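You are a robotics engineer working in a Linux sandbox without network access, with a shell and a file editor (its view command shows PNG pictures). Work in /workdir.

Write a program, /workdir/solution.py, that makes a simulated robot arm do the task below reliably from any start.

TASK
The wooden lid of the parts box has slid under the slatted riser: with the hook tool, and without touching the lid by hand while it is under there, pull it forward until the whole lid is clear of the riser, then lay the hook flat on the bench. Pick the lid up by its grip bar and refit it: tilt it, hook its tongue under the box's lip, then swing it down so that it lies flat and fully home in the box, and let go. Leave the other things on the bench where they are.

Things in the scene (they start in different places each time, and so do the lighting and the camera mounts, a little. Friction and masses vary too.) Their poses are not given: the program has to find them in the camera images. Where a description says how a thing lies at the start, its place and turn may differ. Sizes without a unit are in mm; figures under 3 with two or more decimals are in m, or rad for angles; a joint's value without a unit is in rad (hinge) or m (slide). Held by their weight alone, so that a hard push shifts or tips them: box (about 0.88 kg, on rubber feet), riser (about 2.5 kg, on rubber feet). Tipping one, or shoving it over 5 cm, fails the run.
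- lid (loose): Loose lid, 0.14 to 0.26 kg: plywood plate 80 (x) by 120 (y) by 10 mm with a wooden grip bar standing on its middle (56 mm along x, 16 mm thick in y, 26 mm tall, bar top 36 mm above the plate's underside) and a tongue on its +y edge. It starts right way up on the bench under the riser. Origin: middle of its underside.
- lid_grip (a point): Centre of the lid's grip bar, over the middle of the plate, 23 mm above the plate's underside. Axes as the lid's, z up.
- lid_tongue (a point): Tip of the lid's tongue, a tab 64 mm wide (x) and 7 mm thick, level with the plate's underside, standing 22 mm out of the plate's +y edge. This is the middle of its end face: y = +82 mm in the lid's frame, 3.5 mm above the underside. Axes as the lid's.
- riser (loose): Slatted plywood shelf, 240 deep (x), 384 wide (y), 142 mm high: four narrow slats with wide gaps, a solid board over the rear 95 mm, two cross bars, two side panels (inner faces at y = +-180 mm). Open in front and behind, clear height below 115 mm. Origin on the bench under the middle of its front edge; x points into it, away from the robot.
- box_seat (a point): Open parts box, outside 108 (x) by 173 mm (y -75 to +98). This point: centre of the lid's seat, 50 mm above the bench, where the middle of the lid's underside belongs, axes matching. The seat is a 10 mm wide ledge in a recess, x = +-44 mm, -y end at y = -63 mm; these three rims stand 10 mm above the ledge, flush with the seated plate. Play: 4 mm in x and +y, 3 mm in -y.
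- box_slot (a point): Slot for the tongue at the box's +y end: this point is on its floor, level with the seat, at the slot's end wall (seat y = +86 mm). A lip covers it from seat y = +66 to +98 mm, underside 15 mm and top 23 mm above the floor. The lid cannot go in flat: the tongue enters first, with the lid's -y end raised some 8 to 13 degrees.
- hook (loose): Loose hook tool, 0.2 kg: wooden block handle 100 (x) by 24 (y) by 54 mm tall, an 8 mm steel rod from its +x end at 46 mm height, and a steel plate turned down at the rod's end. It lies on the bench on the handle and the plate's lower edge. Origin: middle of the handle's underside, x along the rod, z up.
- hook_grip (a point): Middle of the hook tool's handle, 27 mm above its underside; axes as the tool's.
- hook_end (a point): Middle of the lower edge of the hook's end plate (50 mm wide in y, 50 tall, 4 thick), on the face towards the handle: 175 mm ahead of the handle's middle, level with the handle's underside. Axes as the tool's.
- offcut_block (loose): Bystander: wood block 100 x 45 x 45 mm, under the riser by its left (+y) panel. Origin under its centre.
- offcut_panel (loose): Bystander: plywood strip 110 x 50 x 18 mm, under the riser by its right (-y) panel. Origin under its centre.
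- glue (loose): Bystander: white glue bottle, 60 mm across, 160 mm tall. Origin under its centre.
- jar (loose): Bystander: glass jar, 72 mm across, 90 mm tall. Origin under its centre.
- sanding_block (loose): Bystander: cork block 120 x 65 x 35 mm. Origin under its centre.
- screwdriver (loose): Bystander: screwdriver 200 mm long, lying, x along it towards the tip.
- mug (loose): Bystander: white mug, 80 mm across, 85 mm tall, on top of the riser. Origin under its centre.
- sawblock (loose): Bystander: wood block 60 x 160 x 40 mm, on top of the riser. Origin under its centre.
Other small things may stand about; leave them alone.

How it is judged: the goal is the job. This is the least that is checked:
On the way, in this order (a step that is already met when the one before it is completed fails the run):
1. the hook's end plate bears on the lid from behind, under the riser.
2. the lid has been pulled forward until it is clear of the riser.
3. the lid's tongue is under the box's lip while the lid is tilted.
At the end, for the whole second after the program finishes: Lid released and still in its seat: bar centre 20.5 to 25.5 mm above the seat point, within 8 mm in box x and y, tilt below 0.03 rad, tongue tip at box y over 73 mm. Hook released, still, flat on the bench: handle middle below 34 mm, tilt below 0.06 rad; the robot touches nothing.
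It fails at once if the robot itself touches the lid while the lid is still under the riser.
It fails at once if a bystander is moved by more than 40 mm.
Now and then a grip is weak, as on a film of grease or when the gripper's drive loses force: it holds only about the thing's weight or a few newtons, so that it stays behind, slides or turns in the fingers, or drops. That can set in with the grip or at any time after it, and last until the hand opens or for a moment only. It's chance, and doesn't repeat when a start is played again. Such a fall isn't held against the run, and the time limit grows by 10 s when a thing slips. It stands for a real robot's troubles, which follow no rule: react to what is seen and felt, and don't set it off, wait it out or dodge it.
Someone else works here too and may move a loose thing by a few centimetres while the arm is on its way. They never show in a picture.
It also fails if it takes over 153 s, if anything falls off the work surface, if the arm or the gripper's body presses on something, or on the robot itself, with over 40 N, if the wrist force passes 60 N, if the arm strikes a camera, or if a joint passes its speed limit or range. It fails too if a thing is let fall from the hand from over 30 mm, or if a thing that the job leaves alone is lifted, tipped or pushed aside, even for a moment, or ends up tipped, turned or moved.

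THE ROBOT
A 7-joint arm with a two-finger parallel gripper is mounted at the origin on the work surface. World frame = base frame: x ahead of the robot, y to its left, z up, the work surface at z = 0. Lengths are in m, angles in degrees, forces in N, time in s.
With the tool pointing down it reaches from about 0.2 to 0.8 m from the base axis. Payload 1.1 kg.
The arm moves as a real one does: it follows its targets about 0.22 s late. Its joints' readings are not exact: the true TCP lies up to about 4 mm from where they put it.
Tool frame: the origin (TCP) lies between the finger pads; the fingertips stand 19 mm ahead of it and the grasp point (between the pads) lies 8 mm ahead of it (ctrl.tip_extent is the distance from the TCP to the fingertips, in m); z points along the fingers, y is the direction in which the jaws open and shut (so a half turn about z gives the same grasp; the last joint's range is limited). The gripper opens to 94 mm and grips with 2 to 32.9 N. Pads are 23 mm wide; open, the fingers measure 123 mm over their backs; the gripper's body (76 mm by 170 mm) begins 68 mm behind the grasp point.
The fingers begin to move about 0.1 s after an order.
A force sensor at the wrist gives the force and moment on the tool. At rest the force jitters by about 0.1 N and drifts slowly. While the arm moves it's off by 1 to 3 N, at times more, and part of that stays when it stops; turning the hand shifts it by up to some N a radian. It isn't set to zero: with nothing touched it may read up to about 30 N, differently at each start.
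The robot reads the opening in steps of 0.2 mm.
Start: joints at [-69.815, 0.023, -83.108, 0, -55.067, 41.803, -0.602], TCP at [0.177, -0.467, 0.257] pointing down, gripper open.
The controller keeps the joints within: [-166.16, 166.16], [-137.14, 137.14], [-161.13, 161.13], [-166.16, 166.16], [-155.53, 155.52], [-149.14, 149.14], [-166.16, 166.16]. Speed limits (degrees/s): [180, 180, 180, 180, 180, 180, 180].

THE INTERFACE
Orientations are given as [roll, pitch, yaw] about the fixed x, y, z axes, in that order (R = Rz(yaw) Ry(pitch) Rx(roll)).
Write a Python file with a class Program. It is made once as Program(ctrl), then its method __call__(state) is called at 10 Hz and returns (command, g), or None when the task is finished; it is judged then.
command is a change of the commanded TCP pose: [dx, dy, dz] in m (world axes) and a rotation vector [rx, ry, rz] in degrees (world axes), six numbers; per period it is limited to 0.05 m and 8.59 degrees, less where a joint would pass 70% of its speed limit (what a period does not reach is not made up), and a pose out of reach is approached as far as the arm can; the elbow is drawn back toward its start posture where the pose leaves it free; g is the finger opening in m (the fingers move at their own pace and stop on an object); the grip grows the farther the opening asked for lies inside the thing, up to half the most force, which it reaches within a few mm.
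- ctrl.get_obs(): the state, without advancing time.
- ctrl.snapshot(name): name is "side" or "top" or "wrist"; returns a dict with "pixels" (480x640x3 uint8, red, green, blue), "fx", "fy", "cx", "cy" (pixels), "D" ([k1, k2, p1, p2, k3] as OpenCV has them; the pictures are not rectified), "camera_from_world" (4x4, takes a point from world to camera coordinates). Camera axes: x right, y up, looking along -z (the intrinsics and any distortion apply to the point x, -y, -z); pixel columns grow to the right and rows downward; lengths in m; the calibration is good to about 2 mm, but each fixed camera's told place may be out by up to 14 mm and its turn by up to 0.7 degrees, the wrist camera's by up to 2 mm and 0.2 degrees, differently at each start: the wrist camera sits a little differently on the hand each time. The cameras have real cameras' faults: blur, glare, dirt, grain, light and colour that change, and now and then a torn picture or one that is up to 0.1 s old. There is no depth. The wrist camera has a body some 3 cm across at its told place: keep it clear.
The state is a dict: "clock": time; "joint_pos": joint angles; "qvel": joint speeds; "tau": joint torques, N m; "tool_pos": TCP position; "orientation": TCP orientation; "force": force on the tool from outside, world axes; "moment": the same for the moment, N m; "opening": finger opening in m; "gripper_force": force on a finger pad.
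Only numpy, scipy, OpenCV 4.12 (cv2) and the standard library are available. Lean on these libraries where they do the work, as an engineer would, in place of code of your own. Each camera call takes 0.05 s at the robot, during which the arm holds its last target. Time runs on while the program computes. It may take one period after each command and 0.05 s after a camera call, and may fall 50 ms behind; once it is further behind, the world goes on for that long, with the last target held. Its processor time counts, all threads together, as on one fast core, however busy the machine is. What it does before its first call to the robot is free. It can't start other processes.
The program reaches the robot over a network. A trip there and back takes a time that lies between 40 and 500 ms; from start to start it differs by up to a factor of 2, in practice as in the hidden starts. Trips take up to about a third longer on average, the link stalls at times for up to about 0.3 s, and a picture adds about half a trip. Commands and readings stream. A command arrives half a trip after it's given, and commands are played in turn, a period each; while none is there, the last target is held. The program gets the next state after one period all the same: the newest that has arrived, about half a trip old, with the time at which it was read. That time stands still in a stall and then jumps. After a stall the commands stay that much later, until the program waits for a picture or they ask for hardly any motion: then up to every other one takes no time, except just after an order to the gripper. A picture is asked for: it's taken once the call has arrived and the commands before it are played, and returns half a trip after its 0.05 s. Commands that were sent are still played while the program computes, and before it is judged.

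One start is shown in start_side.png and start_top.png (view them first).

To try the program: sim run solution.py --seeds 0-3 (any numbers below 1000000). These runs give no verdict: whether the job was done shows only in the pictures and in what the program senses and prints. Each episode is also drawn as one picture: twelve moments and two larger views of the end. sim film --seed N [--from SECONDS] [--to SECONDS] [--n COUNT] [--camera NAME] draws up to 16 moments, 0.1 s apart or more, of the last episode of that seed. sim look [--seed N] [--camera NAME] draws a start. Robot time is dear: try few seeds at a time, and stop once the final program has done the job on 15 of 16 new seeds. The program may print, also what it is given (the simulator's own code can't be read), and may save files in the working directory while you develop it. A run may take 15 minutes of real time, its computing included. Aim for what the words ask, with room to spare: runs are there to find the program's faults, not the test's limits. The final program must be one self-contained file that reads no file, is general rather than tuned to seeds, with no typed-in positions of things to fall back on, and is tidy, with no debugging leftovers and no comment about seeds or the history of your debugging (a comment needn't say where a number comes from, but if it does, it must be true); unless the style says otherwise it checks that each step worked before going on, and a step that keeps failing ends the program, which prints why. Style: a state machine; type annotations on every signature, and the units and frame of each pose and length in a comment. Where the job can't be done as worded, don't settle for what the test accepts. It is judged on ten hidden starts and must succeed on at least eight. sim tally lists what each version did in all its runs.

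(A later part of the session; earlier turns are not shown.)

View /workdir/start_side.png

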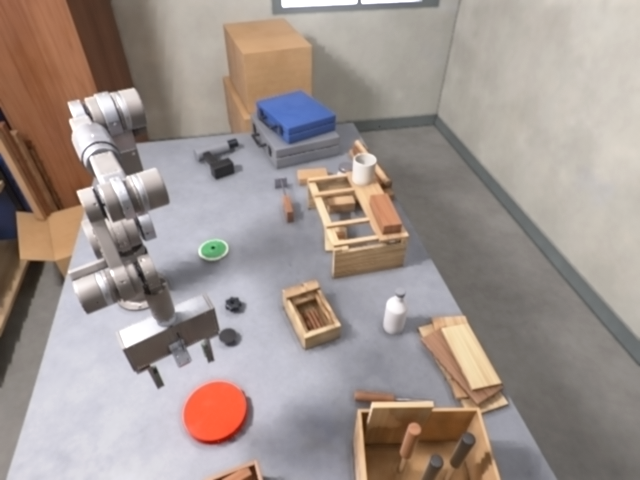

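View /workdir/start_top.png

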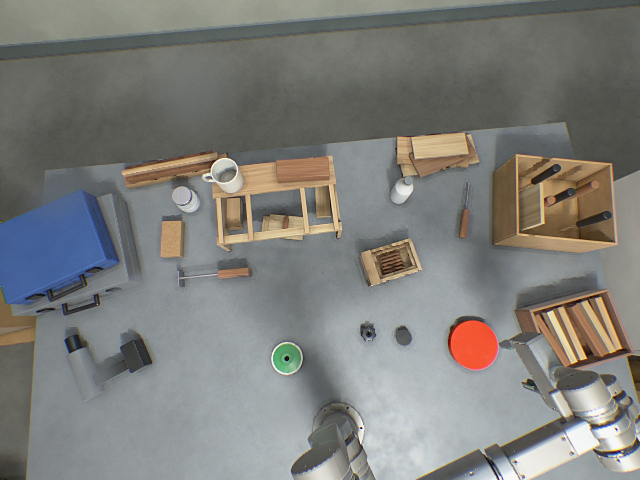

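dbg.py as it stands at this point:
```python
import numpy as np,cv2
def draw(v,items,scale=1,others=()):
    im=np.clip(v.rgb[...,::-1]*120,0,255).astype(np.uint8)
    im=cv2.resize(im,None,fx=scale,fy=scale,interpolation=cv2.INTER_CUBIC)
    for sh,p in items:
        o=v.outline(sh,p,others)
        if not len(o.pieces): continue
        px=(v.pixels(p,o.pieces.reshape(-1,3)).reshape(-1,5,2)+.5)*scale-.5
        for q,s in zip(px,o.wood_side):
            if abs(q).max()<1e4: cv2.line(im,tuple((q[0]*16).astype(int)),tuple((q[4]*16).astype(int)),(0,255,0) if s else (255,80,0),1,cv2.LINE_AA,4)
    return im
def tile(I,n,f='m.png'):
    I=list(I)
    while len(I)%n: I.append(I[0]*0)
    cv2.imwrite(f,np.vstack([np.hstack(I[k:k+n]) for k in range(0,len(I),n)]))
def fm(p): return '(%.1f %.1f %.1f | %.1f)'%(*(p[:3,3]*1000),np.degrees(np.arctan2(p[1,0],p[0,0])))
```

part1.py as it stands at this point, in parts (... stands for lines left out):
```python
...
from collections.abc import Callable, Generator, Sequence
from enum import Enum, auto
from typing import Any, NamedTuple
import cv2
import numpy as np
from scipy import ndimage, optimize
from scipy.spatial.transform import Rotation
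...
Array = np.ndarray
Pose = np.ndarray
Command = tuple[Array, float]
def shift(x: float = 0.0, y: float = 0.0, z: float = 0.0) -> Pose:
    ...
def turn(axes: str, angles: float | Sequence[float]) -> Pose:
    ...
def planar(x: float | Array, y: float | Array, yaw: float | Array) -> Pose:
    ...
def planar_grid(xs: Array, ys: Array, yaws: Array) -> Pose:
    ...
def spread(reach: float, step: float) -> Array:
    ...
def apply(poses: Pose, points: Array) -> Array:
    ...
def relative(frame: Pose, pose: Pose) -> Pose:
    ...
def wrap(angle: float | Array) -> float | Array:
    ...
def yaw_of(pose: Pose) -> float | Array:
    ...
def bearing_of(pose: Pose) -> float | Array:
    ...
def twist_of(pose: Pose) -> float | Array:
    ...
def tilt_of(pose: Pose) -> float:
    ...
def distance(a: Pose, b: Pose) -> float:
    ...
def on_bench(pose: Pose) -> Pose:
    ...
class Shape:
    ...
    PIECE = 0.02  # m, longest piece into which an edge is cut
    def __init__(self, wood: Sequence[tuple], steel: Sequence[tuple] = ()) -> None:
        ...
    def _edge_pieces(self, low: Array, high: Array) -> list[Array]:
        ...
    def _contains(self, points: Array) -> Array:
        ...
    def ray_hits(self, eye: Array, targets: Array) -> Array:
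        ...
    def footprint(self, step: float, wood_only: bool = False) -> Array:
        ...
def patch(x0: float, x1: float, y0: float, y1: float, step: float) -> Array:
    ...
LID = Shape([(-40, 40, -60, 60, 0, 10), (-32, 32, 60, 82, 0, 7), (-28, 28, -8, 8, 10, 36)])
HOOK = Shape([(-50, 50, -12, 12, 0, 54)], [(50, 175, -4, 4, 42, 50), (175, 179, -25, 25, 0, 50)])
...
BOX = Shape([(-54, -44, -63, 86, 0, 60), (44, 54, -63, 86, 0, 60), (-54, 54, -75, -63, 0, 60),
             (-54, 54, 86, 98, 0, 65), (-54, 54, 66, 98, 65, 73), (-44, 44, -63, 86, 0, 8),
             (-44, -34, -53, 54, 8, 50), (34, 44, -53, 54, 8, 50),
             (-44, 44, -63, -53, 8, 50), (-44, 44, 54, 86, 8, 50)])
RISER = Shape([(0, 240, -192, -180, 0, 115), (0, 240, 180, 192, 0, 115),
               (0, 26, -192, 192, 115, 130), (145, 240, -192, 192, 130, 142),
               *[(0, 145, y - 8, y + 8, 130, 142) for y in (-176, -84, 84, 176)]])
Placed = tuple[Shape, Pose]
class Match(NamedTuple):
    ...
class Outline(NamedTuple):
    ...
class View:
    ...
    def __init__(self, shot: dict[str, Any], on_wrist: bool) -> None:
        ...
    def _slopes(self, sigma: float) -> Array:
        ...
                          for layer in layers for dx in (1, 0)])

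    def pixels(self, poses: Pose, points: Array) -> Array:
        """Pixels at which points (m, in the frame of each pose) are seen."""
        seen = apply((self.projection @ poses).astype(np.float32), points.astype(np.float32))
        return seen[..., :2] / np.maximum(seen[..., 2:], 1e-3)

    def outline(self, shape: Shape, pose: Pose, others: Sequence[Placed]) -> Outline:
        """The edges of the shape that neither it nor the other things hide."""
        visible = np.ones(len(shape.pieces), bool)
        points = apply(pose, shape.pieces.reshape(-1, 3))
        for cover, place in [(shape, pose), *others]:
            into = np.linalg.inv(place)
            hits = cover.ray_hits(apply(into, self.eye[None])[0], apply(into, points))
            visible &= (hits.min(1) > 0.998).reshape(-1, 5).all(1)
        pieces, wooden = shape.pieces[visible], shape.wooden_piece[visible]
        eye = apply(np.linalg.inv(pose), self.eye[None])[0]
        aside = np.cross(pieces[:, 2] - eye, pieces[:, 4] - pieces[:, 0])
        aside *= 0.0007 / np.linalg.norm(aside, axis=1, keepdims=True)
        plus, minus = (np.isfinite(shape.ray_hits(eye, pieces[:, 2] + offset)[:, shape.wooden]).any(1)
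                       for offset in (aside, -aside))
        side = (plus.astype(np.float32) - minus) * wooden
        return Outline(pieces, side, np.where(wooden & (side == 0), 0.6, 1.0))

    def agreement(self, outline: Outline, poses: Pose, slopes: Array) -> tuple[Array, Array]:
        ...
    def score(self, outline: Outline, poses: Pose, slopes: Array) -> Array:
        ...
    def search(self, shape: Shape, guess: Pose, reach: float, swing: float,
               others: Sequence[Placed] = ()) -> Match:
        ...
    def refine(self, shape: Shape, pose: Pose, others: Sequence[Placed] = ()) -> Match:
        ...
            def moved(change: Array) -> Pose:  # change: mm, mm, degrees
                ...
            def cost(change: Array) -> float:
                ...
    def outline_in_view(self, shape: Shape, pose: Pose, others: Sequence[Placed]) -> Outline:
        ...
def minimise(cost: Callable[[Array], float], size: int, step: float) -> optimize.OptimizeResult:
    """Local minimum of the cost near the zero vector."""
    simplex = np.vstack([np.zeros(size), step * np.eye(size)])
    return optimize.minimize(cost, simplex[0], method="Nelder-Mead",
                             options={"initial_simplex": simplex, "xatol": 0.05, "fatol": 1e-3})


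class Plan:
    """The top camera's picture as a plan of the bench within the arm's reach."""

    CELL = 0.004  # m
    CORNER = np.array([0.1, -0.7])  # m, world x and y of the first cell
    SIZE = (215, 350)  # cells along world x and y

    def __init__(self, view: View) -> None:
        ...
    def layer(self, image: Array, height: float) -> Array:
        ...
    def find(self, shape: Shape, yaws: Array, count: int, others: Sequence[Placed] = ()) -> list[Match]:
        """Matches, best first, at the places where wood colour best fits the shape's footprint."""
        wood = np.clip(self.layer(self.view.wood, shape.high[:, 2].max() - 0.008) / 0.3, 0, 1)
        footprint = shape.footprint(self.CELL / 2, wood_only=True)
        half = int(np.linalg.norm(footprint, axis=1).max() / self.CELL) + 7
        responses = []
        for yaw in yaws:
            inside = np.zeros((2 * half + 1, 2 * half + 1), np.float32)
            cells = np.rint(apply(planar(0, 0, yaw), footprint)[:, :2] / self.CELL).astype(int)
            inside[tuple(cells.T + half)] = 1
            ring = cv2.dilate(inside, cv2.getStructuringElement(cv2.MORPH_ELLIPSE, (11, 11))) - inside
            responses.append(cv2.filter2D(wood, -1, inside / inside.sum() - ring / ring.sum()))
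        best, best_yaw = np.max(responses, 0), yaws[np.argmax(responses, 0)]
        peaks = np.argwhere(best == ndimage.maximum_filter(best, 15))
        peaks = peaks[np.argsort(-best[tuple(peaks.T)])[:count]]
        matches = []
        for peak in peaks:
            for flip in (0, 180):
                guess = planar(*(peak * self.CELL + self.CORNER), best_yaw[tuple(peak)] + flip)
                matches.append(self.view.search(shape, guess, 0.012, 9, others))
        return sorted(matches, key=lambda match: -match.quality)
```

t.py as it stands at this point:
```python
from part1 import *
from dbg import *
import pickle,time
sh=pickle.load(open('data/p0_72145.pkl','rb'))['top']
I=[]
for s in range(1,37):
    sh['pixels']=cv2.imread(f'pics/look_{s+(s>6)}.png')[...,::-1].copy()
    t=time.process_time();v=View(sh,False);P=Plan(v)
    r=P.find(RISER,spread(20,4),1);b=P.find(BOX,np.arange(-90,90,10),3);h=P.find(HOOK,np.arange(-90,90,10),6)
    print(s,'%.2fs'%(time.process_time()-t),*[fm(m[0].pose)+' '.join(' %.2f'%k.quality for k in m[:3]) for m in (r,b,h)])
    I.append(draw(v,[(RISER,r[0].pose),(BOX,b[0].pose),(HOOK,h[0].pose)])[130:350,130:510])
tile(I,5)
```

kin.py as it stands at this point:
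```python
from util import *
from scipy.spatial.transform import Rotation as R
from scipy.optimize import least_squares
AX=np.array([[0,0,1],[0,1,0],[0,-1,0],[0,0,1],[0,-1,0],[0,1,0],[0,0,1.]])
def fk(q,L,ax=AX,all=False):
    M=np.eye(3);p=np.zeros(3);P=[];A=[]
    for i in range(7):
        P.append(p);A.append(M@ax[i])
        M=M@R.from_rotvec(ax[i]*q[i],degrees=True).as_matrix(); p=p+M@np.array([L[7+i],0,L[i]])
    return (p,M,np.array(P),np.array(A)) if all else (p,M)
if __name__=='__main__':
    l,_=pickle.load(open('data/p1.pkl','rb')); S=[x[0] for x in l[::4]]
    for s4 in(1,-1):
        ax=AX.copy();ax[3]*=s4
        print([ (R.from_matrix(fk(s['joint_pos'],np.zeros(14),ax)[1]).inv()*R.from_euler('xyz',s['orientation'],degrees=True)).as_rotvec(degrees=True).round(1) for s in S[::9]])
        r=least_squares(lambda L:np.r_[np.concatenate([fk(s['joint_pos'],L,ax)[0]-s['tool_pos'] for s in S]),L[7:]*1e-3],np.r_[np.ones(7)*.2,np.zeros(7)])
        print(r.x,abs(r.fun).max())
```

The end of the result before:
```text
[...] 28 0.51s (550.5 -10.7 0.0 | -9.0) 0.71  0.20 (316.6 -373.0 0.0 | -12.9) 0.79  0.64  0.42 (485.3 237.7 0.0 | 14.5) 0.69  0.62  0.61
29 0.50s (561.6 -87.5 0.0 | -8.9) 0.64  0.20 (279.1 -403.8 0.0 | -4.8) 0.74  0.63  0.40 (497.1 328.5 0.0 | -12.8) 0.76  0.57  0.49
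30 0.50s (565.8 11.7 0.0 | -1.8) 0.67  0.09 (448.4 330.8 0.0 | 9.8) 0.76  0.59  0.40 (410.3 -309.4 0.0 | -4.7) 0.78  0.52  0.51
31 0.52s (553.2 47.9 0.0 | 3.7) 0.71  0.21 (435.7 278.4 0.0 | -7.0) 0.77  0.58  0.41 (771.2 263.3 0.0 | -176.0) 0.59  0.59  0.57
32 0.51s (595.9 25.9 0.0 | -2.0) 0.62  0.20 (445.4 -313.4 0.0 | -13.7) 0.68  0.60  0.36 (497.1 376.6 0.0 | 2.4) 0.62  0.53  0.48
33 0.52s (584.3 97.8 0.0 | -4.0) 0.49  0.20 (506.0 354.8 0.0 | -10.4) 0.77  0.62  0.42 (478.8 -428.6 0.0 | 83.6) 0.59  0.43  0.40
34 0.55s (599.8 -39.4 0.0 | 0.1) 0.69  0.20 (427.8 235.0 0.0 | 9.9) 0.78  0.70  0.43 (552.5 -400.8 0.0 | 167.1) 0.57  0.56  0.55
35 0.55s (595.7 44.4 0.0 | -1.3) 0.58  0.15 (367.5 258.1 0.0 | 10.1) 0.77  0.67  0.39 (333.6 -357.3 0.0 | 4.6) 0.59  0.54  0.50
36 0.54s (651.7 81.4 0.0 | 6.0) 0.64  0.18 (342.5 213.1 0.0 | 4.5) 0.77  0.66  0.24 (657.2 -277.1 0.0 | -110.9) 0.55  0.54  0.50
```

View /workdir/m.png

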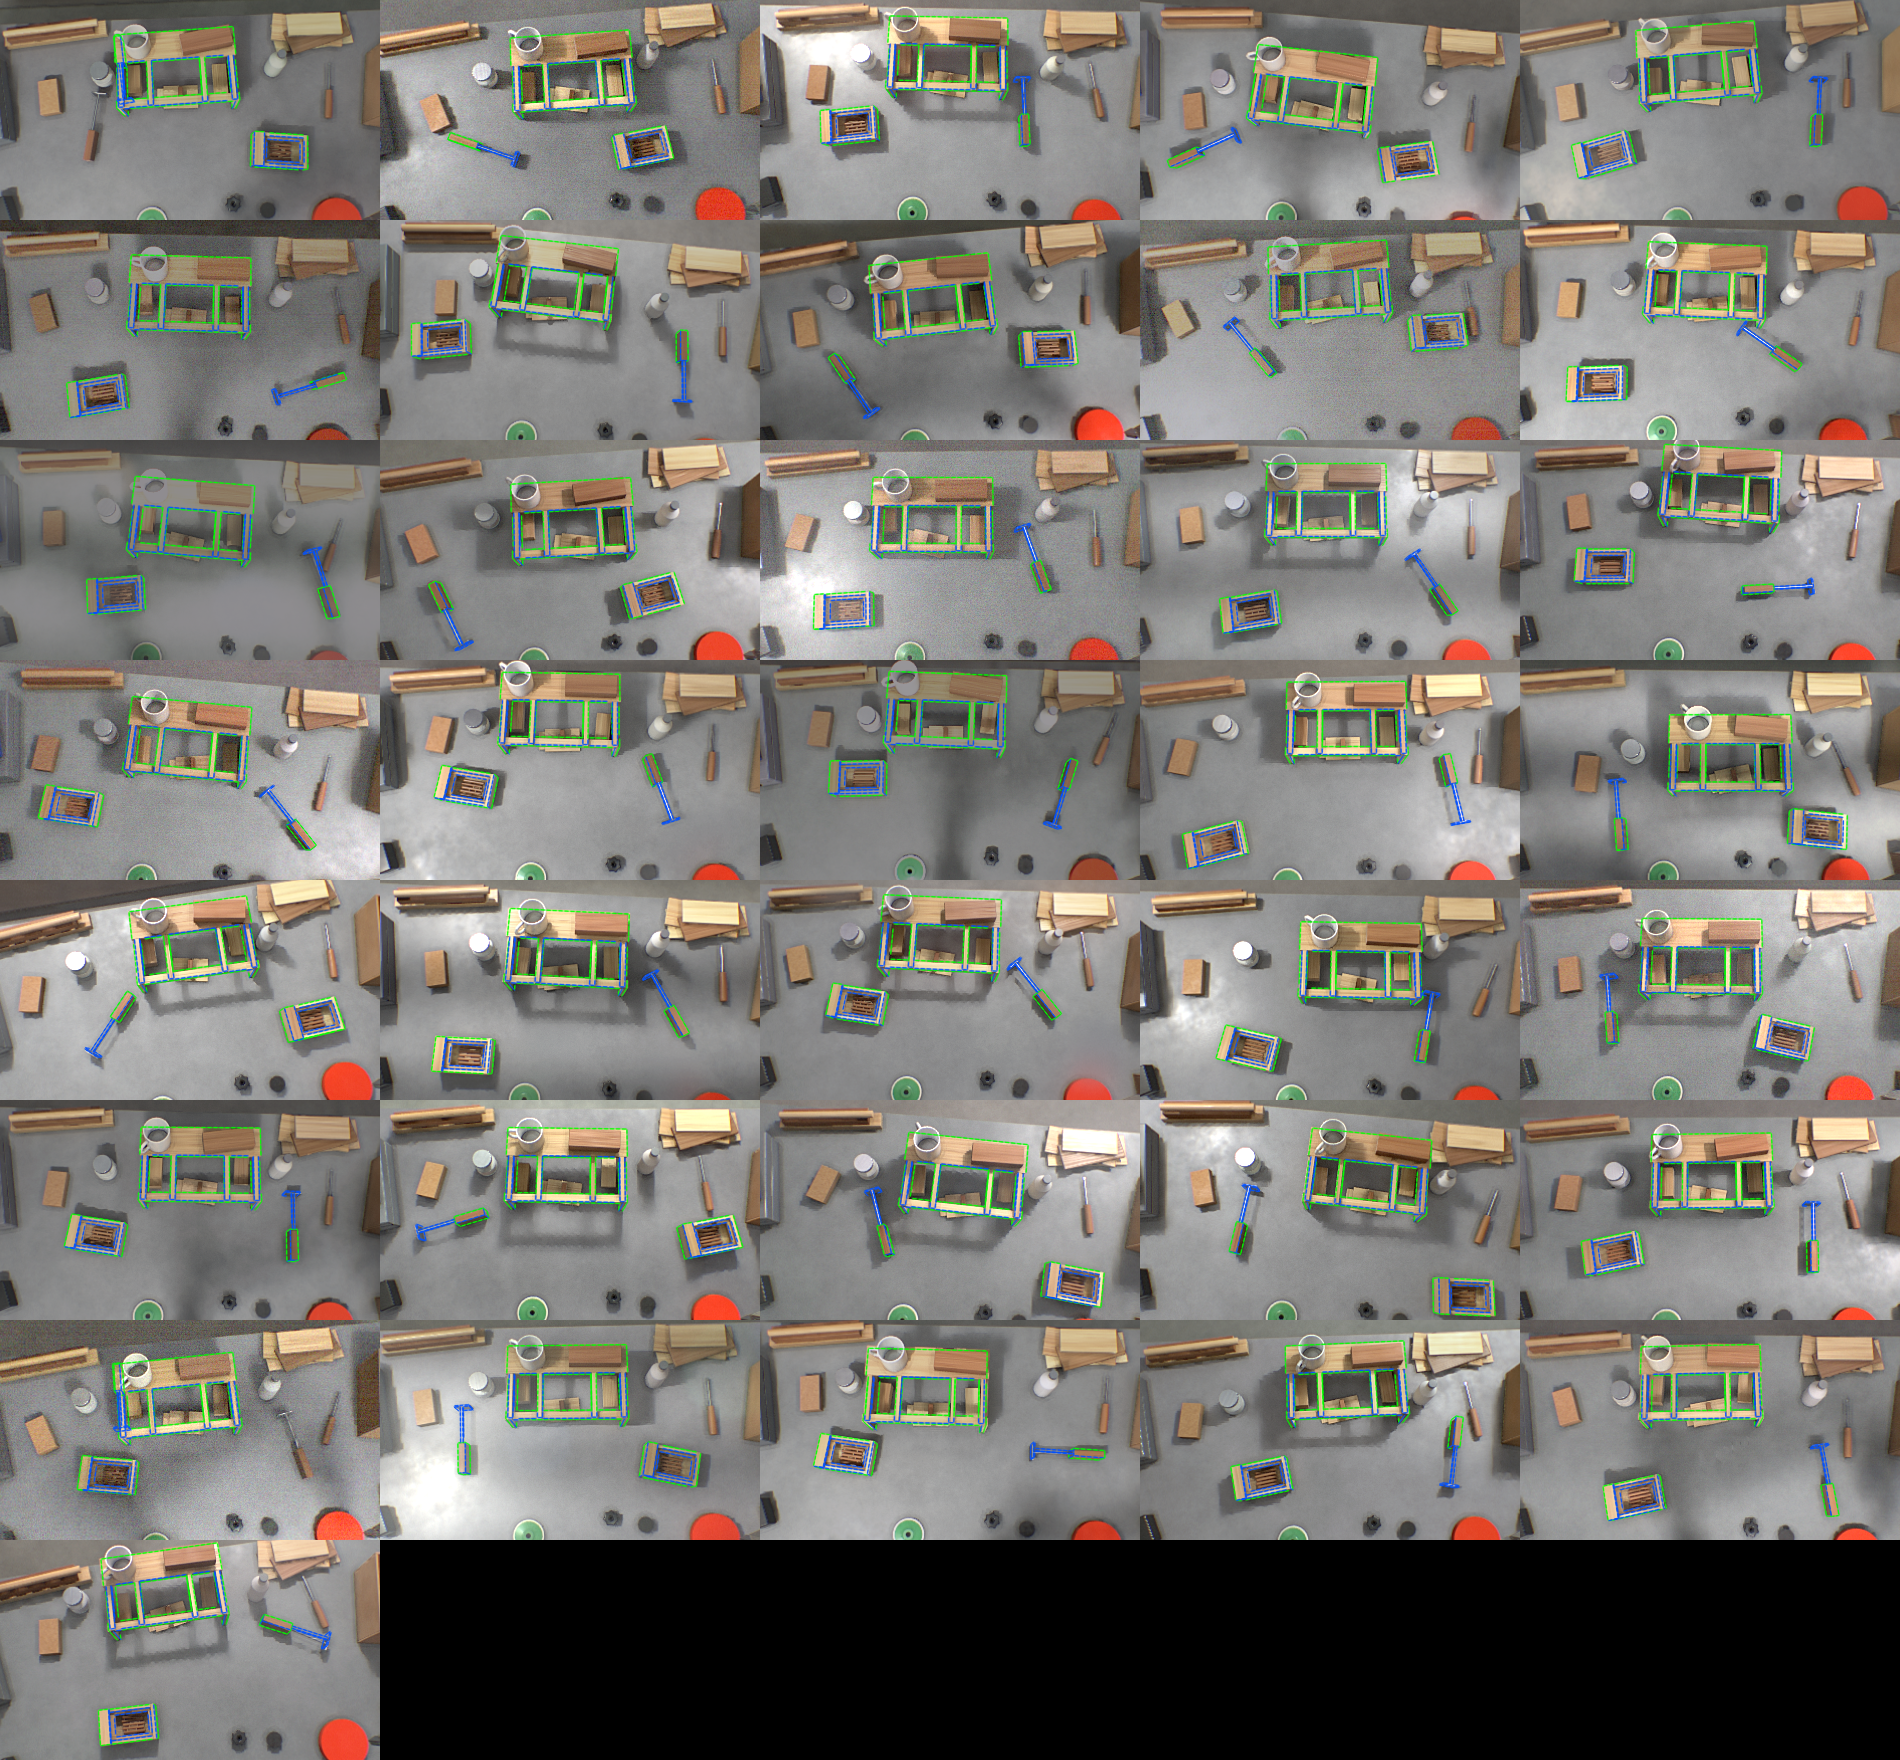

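```bash
cd /workdir; python3 - <<'E'
s=open('part1.py').read()
s=s.replace('''        wood = np.clip(self.layer(self.view.wood, shape.high[:, 2].max() - 0.008) / 0.3, 0, 1)
''','''        height = shape.high[:, 2].max() - 0.008
        wood = np.clip(self.layer(self.view.wood, height) / 0.3, 0, 1)
''')
s=s.replace('''        peaks = np.argwhere(best ==''','''        best[self.layer(self.view.silhouette(others, 3), height) > 0] = -1
        peaks = np.argwhere(best ==''')
s=s.replace('''    def outline(self, shape''','''    def silhouette(self, things: Sequence[Placed], grow: int) -> Array:
        """Mask of the pixels that the things cover, grown by that many pixels."""
        mask = np.zeros_like(self.usable)
        for shape, pose in things:
            for low, high in zip(shape.low, shape.high):
                corners = np.where(list(np.ndindex(2, 2, 2)), high, low)
                hull = cv2.convexHull(np.rint(self.pixels(pose, corners)).astype(np.int32))
                cv2.fillConvexPoly(mask, hull, 1.0)
        return cv2.dilate(mask, disc(grow))

    def outline(self, shape''')
s=s.replace("cv2.getStructuringElement(cv2.MORPH_ELLIPSE, (11, 11))","disc(5)")
s=s.replace('''class Plan:''','''def disc(radius: int) -> Array:
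    """Round kernel of that radius in pixels."""
    return cv2.getStructuringElement(cv2.MORPH_ELLIPSE, (2 * radius + 1, 2 * radius + 1))


class Plan:''')
s+='''
    def find_hooks(self, others: Sequence[Placed]) -> list[Match]:
        """Hook candidates, best first; a bare rod and an end plate tell it from look-alikes."""
        ranked = []
        for match in self.find(HOOK, np.arange(-90, 90, 10), 4, others):
            outline = self.view.outline(HOOK, match.pose, ())
            strength = self.view.agreement(outline, match.pose[None], self.view.fine)[0][0]
            far_end = strength[outline.pieces[:, 2, 0] > 0.15].mean()
            rod = self.view.pixels(match.pose @ shift(z=0.046), patch(0.06, 0.17, 0, 0, 0.005))
            rod_wood = np.median(cv2.remap(self.view.wood, rod[None], None, cv2.INTER_LINEAR))
            ranked.append(match._replace(quality=0.7 * match.quality + 0.3 * far_end - max(rod_wood, 0)))
        return sorted(ranked, key=lambda match: -match.quality)

    def clutter(self, known: Sequence[Placed]) -> Array:
        """Points (m, as this camera places them) where something other than the known things stands."""
        rgb = cv2.GaussianBlur(self.layer(self.view.rgb, 0.01), (0, 0), 1.2)
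        colour = rgb - rgb.mean(2, keepdims=True)
        light = np.log(rgb.mean(2) + 0.3)
        edges = np.hypot(*np.gradient(light))
        busy = ((np.linalg.norm(colour, axis=2) > 0.1) | (edges > 0.04)).astype(np.uint8)
        busy[self.layer(self.view.silhouette(known, 7), 0.01) > 0] = 0
        busy = cv2.morphologyEx(busy, cv2.MORPH_CLOSE, disc(3))
        _, labels, stats, _ = cv2.connectedComponentsWithStats(busy)
        cells = np.argwhere(busy & (stats[labels, cv2.CC_STAT_AREA] > 25))
        return np.c_[cells * self.CELL + self.CORNER, np.zeros(len(cells))]
'''
open('part1.py','w').write(s)
E
cat > t.py <<'E'
from part1 import *
from dbg import *
import pickle,time
sh=pickle.load(open('data/p0_72145.pkl','rb'))['top']
I=[];out=[]
for s in range(1,37):
    sh['pixels']=cv2.imread(f'pics/look_{s+(s>6)}.png')[...,::-1].copy()
    t=time.process_time();v=View(sh,False);P=Plan(v)
    r=P.find(RISER,spread(20,4),1);K=[(RISER,r[0].pose)];b=P.find(BOX,np.arange(-90,90,10),3,K);K+=[(BOX,b[0].pose)];h=P.find_hooks(K)
    K+=[(HOOK,h[0].pose)]
    l=v.search(LID,r[0].pose@shift(.08),.06,24,K[:1])
    print(s,'%.2fs'%(time.process_time()-t),*[fm(k.pose)+' %.2f'%k.quality for k in h[:2]],fm(relative(r[0].pose,l.pose)),'%.2f'%l.quality)
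    im=draw(v,K[2:]+[(LID,l.pose)]);C=P.clutter(K);px=v.pixels(np.eye(4),C).astype(int);im[px[:,1],px[:,0],2]=255
    I.append(im[130:370,130:510]);out.append((s,r[0].pose,b[0].pose,h[0].pose,l.pose,C))
tile(I,5);pickle.dump(out,open('data/scenes.pkl','wb'))
l,p=pickle.load(open('data/p1.pkl','rb'))
v=View(p[0][1],False);P=Plan(v);r=P.find(RISER,spread(20,4),1)[0].pose;b=P.find(BOX,np.arange(-90,90,10),3)[0].pose;h=P.find_hooks([(RISER,r)])[0].pose
print(fm(r),fm(b),fm(h));I=[]
for i,S,g in[(2,BOX,b),(3,BOX,b),(4,BOX,b),(5,RISER,r),(6,RISER,r),(5,LID,None),(7,LID,None),(8,HOOK,h),(9,HOOK,h)]:
    t=time.process_time();v=View(p[i][1],True)
    m=v.search(S,g,.05,12) if g is not None else v.search(S,r@shift(.08),.07,27,[(RISER,r)])
    if S is RISER:r=m.pose
    print(i,fm(m.pose),m[1:],time.process_time()-t);I.append(draw(v,[(S,m.pose)])[:300])
tile(I,3,'m2.png')
E
OMP_NUM_THREADS=1 python3 t.py
```

View /workdir/m.png

View /workdir/m2.png

```text
1 0.88s (474.7 352.6 0.0 | -8.2) 0.55 (185.7 -669.1 0.0 | -167.3) 0.32 (53.4 -6.0 0.0 | -3.2) 0.73
2 0.83s (486.5 371.5 0.0 | -110.9) 0.70 (486.8 372.4 0.0 | 69.5) 0.49 (48.2 -34.0 0.0 | -16.4) 0.53
3 0.84s (581.1 -471.3 0.0 | -0.5) 0.50 (500.9 -224.5 0.0 | -2.3) 0.49 (53.8 -3.6 0.0 | -7.4) 0.75
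4 0.89s (439.0 500.4 0.0 | -67.4) 0.70 (439.4 502.3 0.0 | 103.0) 0.40 (56.6 -4.4 0.0 | -8.8) 0.74
5 0.85s (496.0 -330.1 0.0 | -8.5) 0.58 (595.4 -431.0 0.0 | 154.5) 0.35 (51.2 -5.8 0.0 | -10.8) 0.74
6 0.84s (391.1 -422.2 0.0 | 104.2) 0.60 (390.8 -423.2 0.0 | -75.9) 0.37 (63.8 4.1 0.0 | -3.8) 0.71
7 0.85s (507.9 -350.8 0.0 | 174.2) 0.58 (519.0 -475.4 0.0 | -6.8) 0.43 (50.2 15.2 0.0 | 8.0) 0.73
8 0.86s (464.0 383.2 0.0 | -145.8) 0.51 (625.1 -437.2 0.0 | -0.6) 0.36 (61.2 -4.8 0.0 | -3.4) 0.72
9 0.82s (477.5 246.2 0.0 | 38.5) 0.70 (589.7 -457.0 0.0 | 0.2) 0.44 (56.9 16.7 0.0 | 10.8) 0.73
10 0.85s (471.9 -226.3 0.0 | 51.6) 0.70 (748.0 478.2 0.0 | -96.1) 0.38 (58.9 -15.3 0.0 | 7.5) 0.76
11 0.86s (695.6 152.2 0.0 | -6.1) 0.42 (387.1 -424.6 0.0 | 10.7) 0.38 (53.5 18.6 0.0 | -9.2) 0.63
12 0.85s (438.9 451.7 0.0 | -153.0) 0.55 (583.7 -464.6 0.0 | -9.5) 0.37 (54.5 -9.4 0.0 | -9.4) 0.76
13 0.96s (476.8 -276.3 0.0 | 14.9) 0.61 (658.1 539.0 0.0 | 160.3) 0.37 (45.4 -22.7 0.0 | -20.4) 0.42
14 0.93s (398.1 -344.0 0.0 | 29.4) 0.60 (589.9 -447.2 0.0 | -4.2) 0.51 (60.0 2.1 0.0 | 6.3) 0.72
15 0.90s (440.7 -131.1 0.0 | -89.1) 0.75 (579.8 -454.5 0.0 | -16.7) 0.54 (55.7 -13.9 0.0 | -5.3) 0.76
16 0.96s (350.7 -330.6 0.0 | 33.8) 0.63 (474.2 -398.7 0.0 | 157.0) 0.57 (59.7 -40.3 0.0 | 5.4) 0.63
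17 0.90s (566.9 -257.4 0.0 | -165.0) 0.64 (662.8 456.4 0.0 | -119.4) 0.51 (53.1 -4.0 0.0 | 2.8) 0.73
18 0.90s (545.6 -374.4 0.0 | 157.5) 0.56 (621.4 -491.4 0.0 | -30.0) 0.37 (65.9 0.6 0.0 | 1.4) 0.70
19 0.93s (562.2 -377.0 0.0 | -172.8) 0.71 (564.8 -375.7 0.0 | 4.9) 0.45 (54.5 11.6 0.0 | 1.7) 0.75
20 0.92s (378.5 317.2 0.0 | 5.5) 0.60 (518.7 -442.7 0.0 | 26.3) 0.49 (58.3 -16.7 0.0 | 12.1) 0.70
21 0.93s (531.5 245.6 0.0 | 146.3) 0.64 (648.1 -460.1 0.0 | 1.2) 0.52 (56.3 16.1 0.0 | -9.0) 0.75
22 0.80s (458.9 -327.1 0.0 | 23.7) 0.59 (570.7 -486.5 0.0 | -5.1) 0.51 (26.4 47.9 0.0 | -35.1) 0.37
23 0.87s (515.8 -301.4 0.0 | 33.7) 0.70 (616.3 -445.1 0.0 | 1.8) 0.47 (70.3 -49.1 0.0 | 22.6) 0.49
24 0.80s (386.3 -275.0 0.0 | -14.7) 0.61 (686.4 467.0 0.0 | -87.7) 0.51 (56.9 2.9 0.0 | -10.2) 0.77
25 0.69s (466.0 349.5 0.0 | 5.2) 0.54 (584.4 -461.3 0.0 | 10.1) 0.46 (51.6 -13.3 0.0 | 7.0) 0.67
26 0.69s (446.4 -312.2 0.0 | -4.6) 0.53 (620.6 457.3 0.0 | -102.0) 0.37 (63.5 -0.3 0.0 | -8.7) 0.69
27 0.66s (568.9 353.0 0.0 | 104.7) 0.64 (607.0 -435.5 0.0 | 4.9) 0.50 (63.7 26.8 0.0 | -4.3) 0.57
28 0.67s (527.7 -434.2 0.0 | -1.9) 0.61 (485.3 237.7 0.0 | 14.5) 0.49 (51.9 -8.1 0.0 | 11.6) 0.75
29 0.65s (497.1 328.5 0.0 | -12.8) 0.75 (631.2 431.5 0.0 | -80.3) 0.48 (50.7 -43.6 0.0 | -7.5) 0.58
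30 0.69s (410.3 -309.4 0.0 | -4.7) 0.77 (544.6 -450.7 0.0 | 7.9) 0.39 (57.2 18.6 0.0 | -10.7) 0.78
31 0.75s (452.1 -347.0 0.0 | 14.6) 0.52 (453.1 -346.5 0.0 | -164.8) 0.49 (57.2 -20.8 0.0 | -8.6) 0.78
32 0.69s (497.1 376.6 0.0 | 2.4) 0.61 (675.3 37.0 0.0 | 88.8) 0.36 (62.0 20.5 0.0 | 4.2) 0.69
33 0.75s (478.8 -428.6 0.0 | 83.6) 0.60 (685.8 475.9 0.0 | -78.3) 0.43 (58.7 -8.2 0.0 | 0.4) 0.72
34 0.73s (592.2 -463.4 0.0 | 6.8) 0.57 (552.5 -400.8 0.0 | 167.1) 0.57 (56.5 13.4 0.0 | 10.9) 0.75
35 0.78s (333.6 -357.3 0.0 | 4.6) 0.54 (686.3 516.0 0.0 | -2.8) 0.31 (52.3 -22.3 0.0 | 10.4) 0.80
36 0.75s (657.2 -277.1 0.0 | -110.9) 0.56 (674.5 -425.1 0.0 | 20.5) 0.47 (57.6 1.3 0.0 | 10.0) 0.72
(585.6 -17.5 0.0 | -1.9) (448.6 -237.9 0.0 | 5.4) (526.4 357.2 0.0 | -114.2)
2 (434.9 -240.8 0.0 | 5.1) (np.float64(0.5894588693103531), 1.3) 0.18501905899999826
3 (435.9 -240.8 0.0 | 4.7) (np.float64(0.573088852673018), 1.9000000000000001) 0.219772037999995
4 (437.5 -239.1 0.0 | 5.0) (np.float64(0.6230199963635233), 1.3) 0.20224733300000253
5 (566.7 -19.9 0.0 | -2.0) (np.float64(0.4716336891675988), 2.0) 0.48814474000000274
6 (569.4 -21.1 0.0 | -2.1) (np.float64(0.4037073240555576), 1.9000000000000001) 0.5617774490000045
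5 (625.7 -16.1 0.0 | -12.7) (np.float64(0.517180109346235), 0.72) 0.36353093700000016
7 (628.3 -16.6 0.0 | -13.0) (np.float64(0.5118193999339973), 0.9) 0.40421405400000054
8 (510.1 353.5 0.0 | -114.2) (np.float64(0.4799715831926833), 1.24) 0.12747768799999903
9 (527.8 343.7 0.0 | -114.1) (np.float64(0.626094002276659), 0.32) 0.1242158379999978
```

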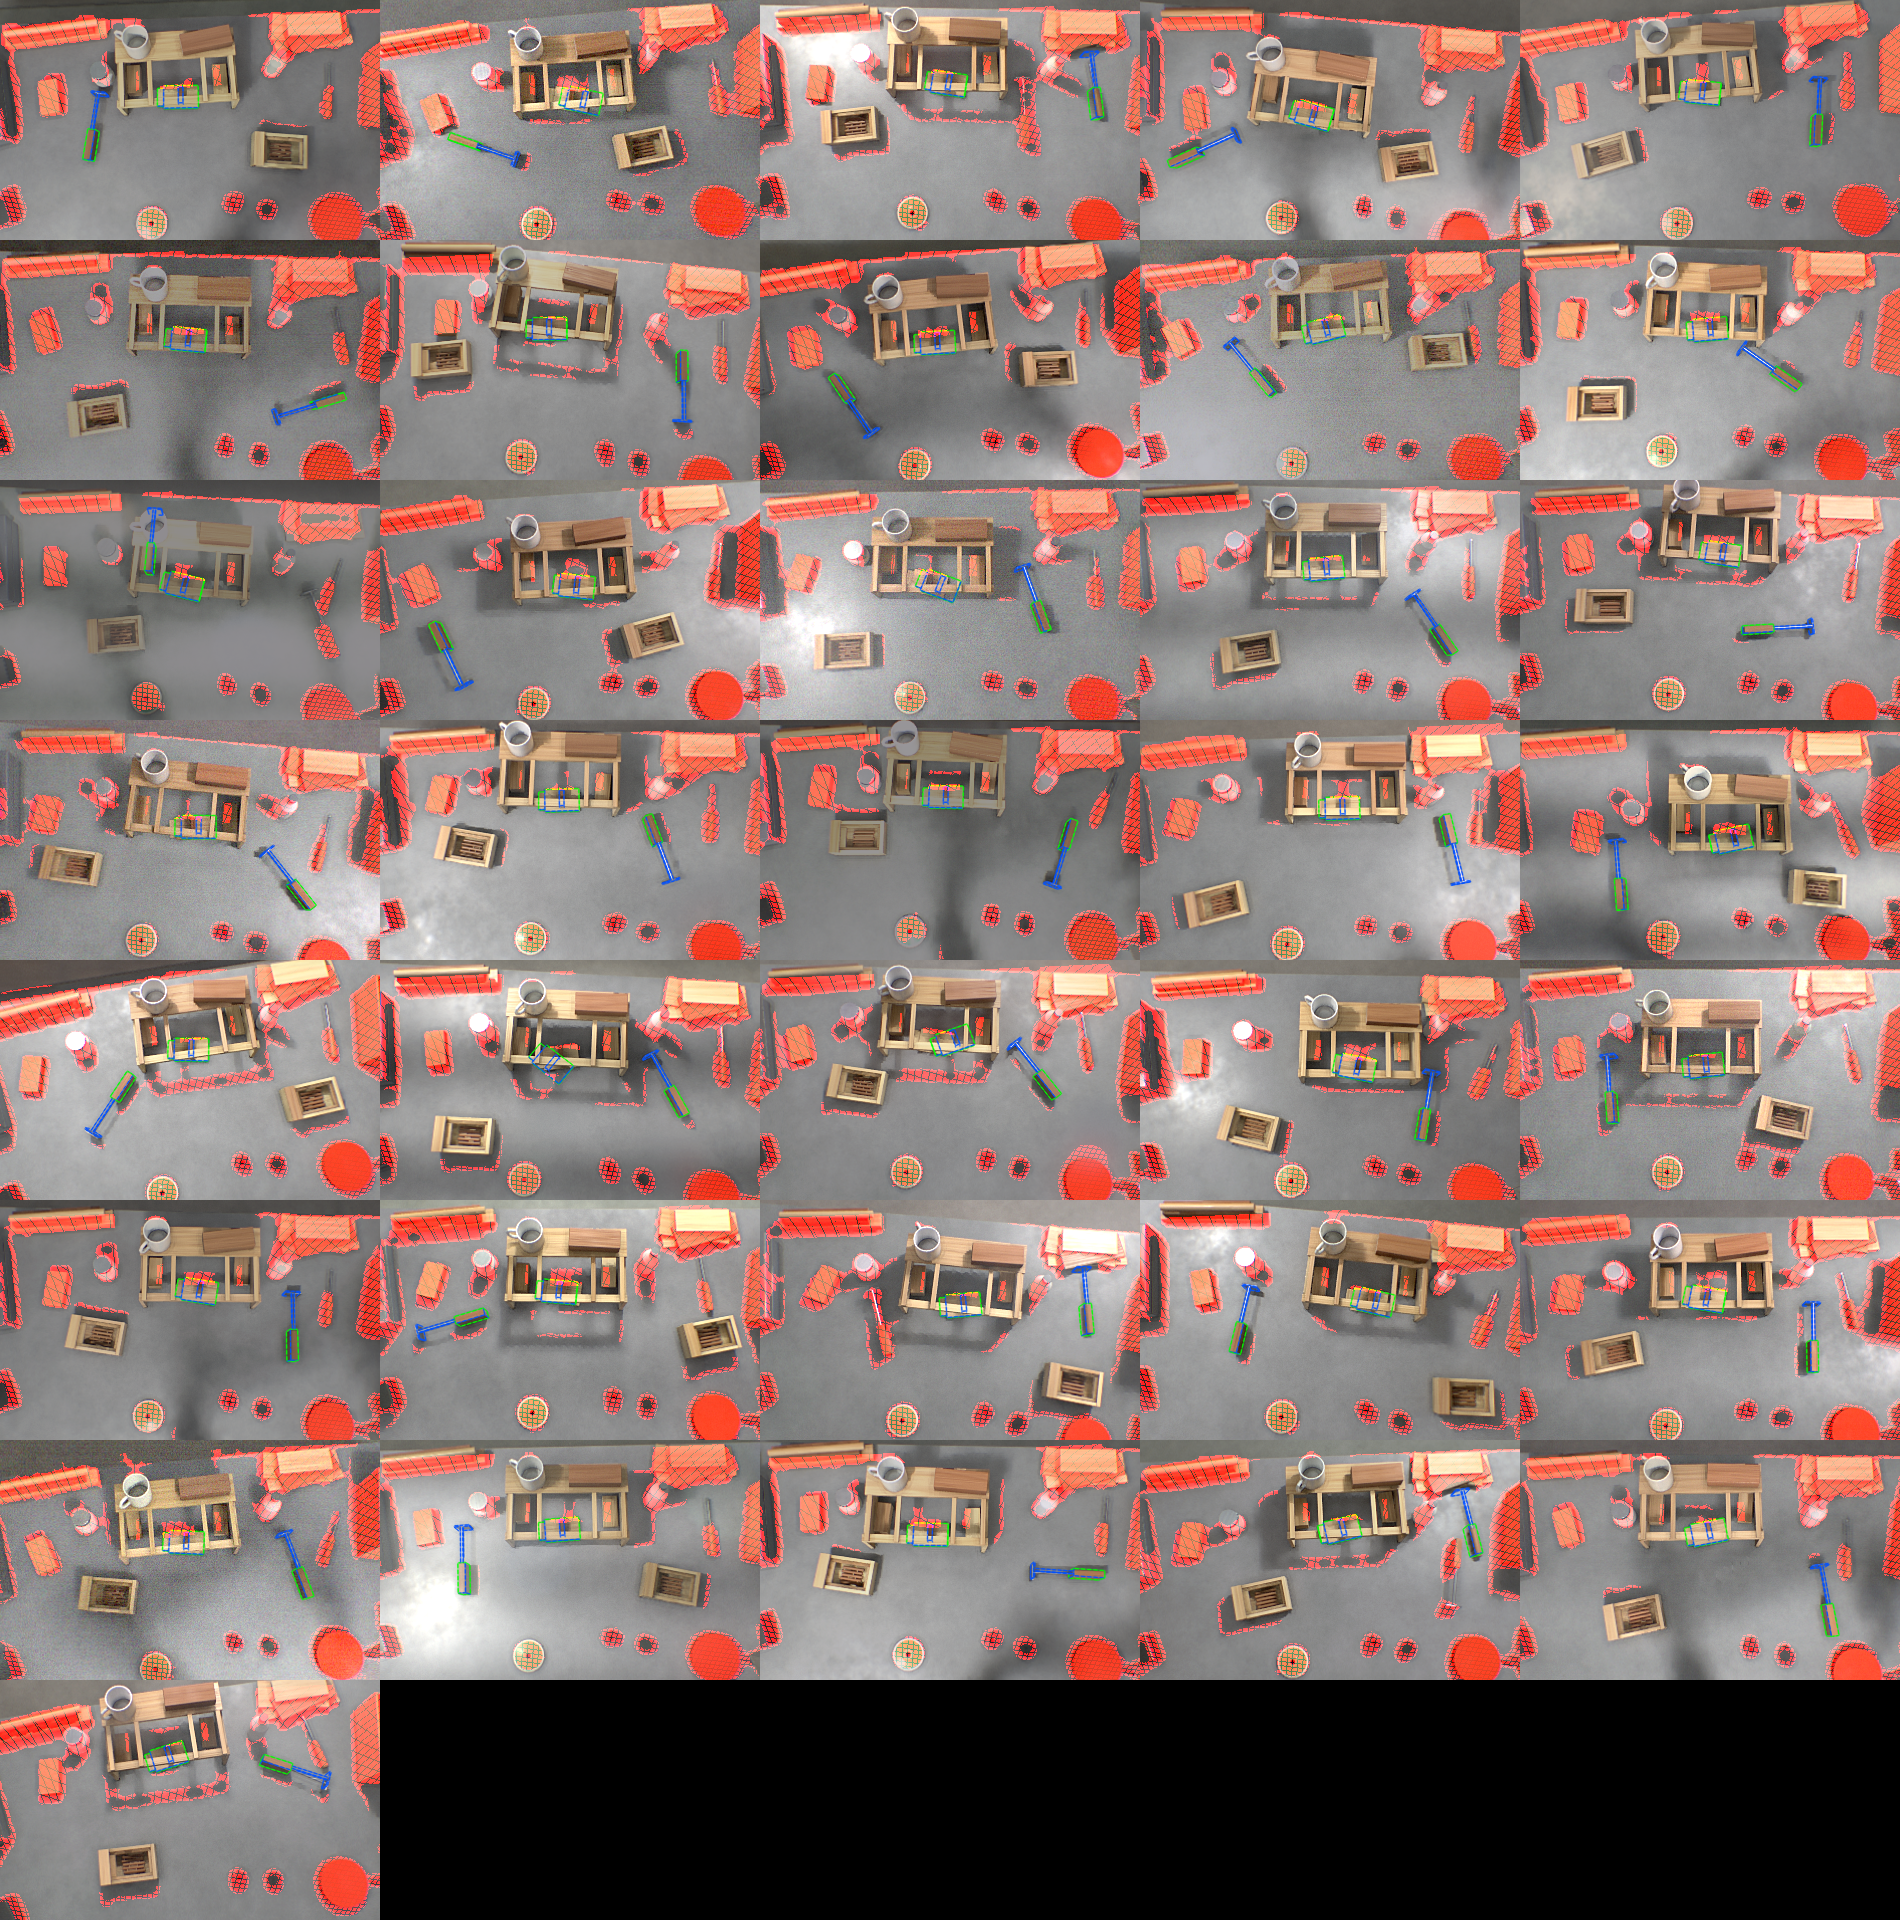

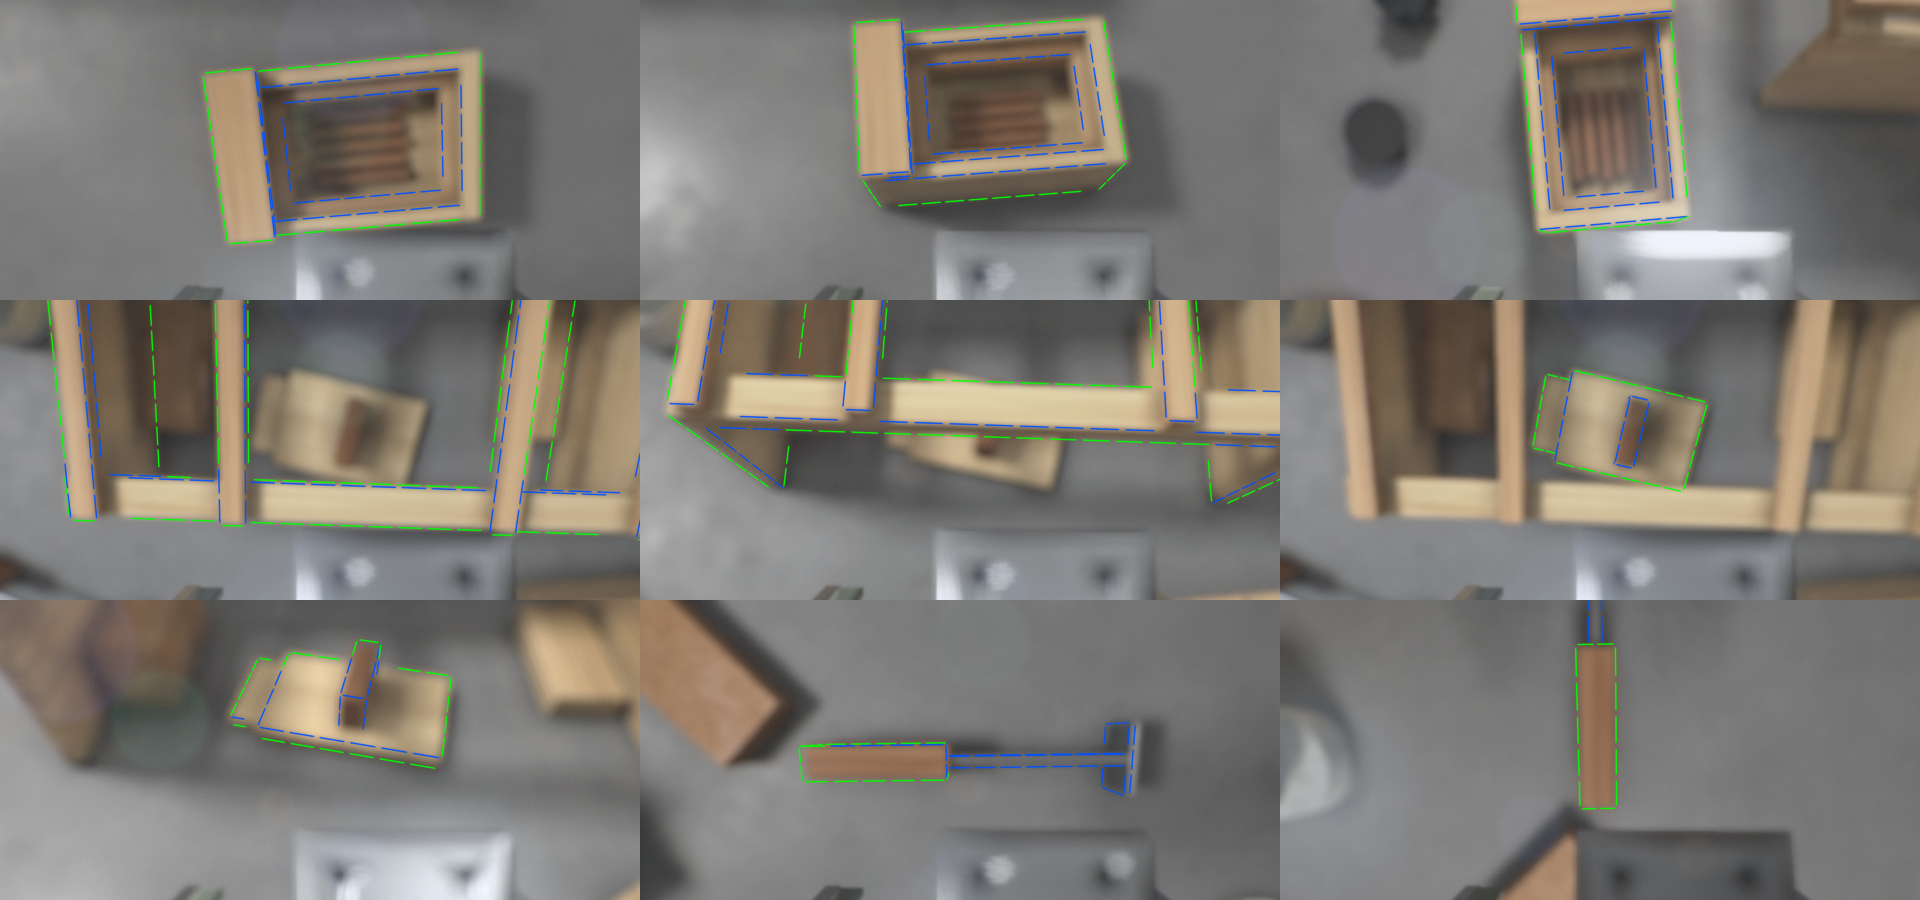

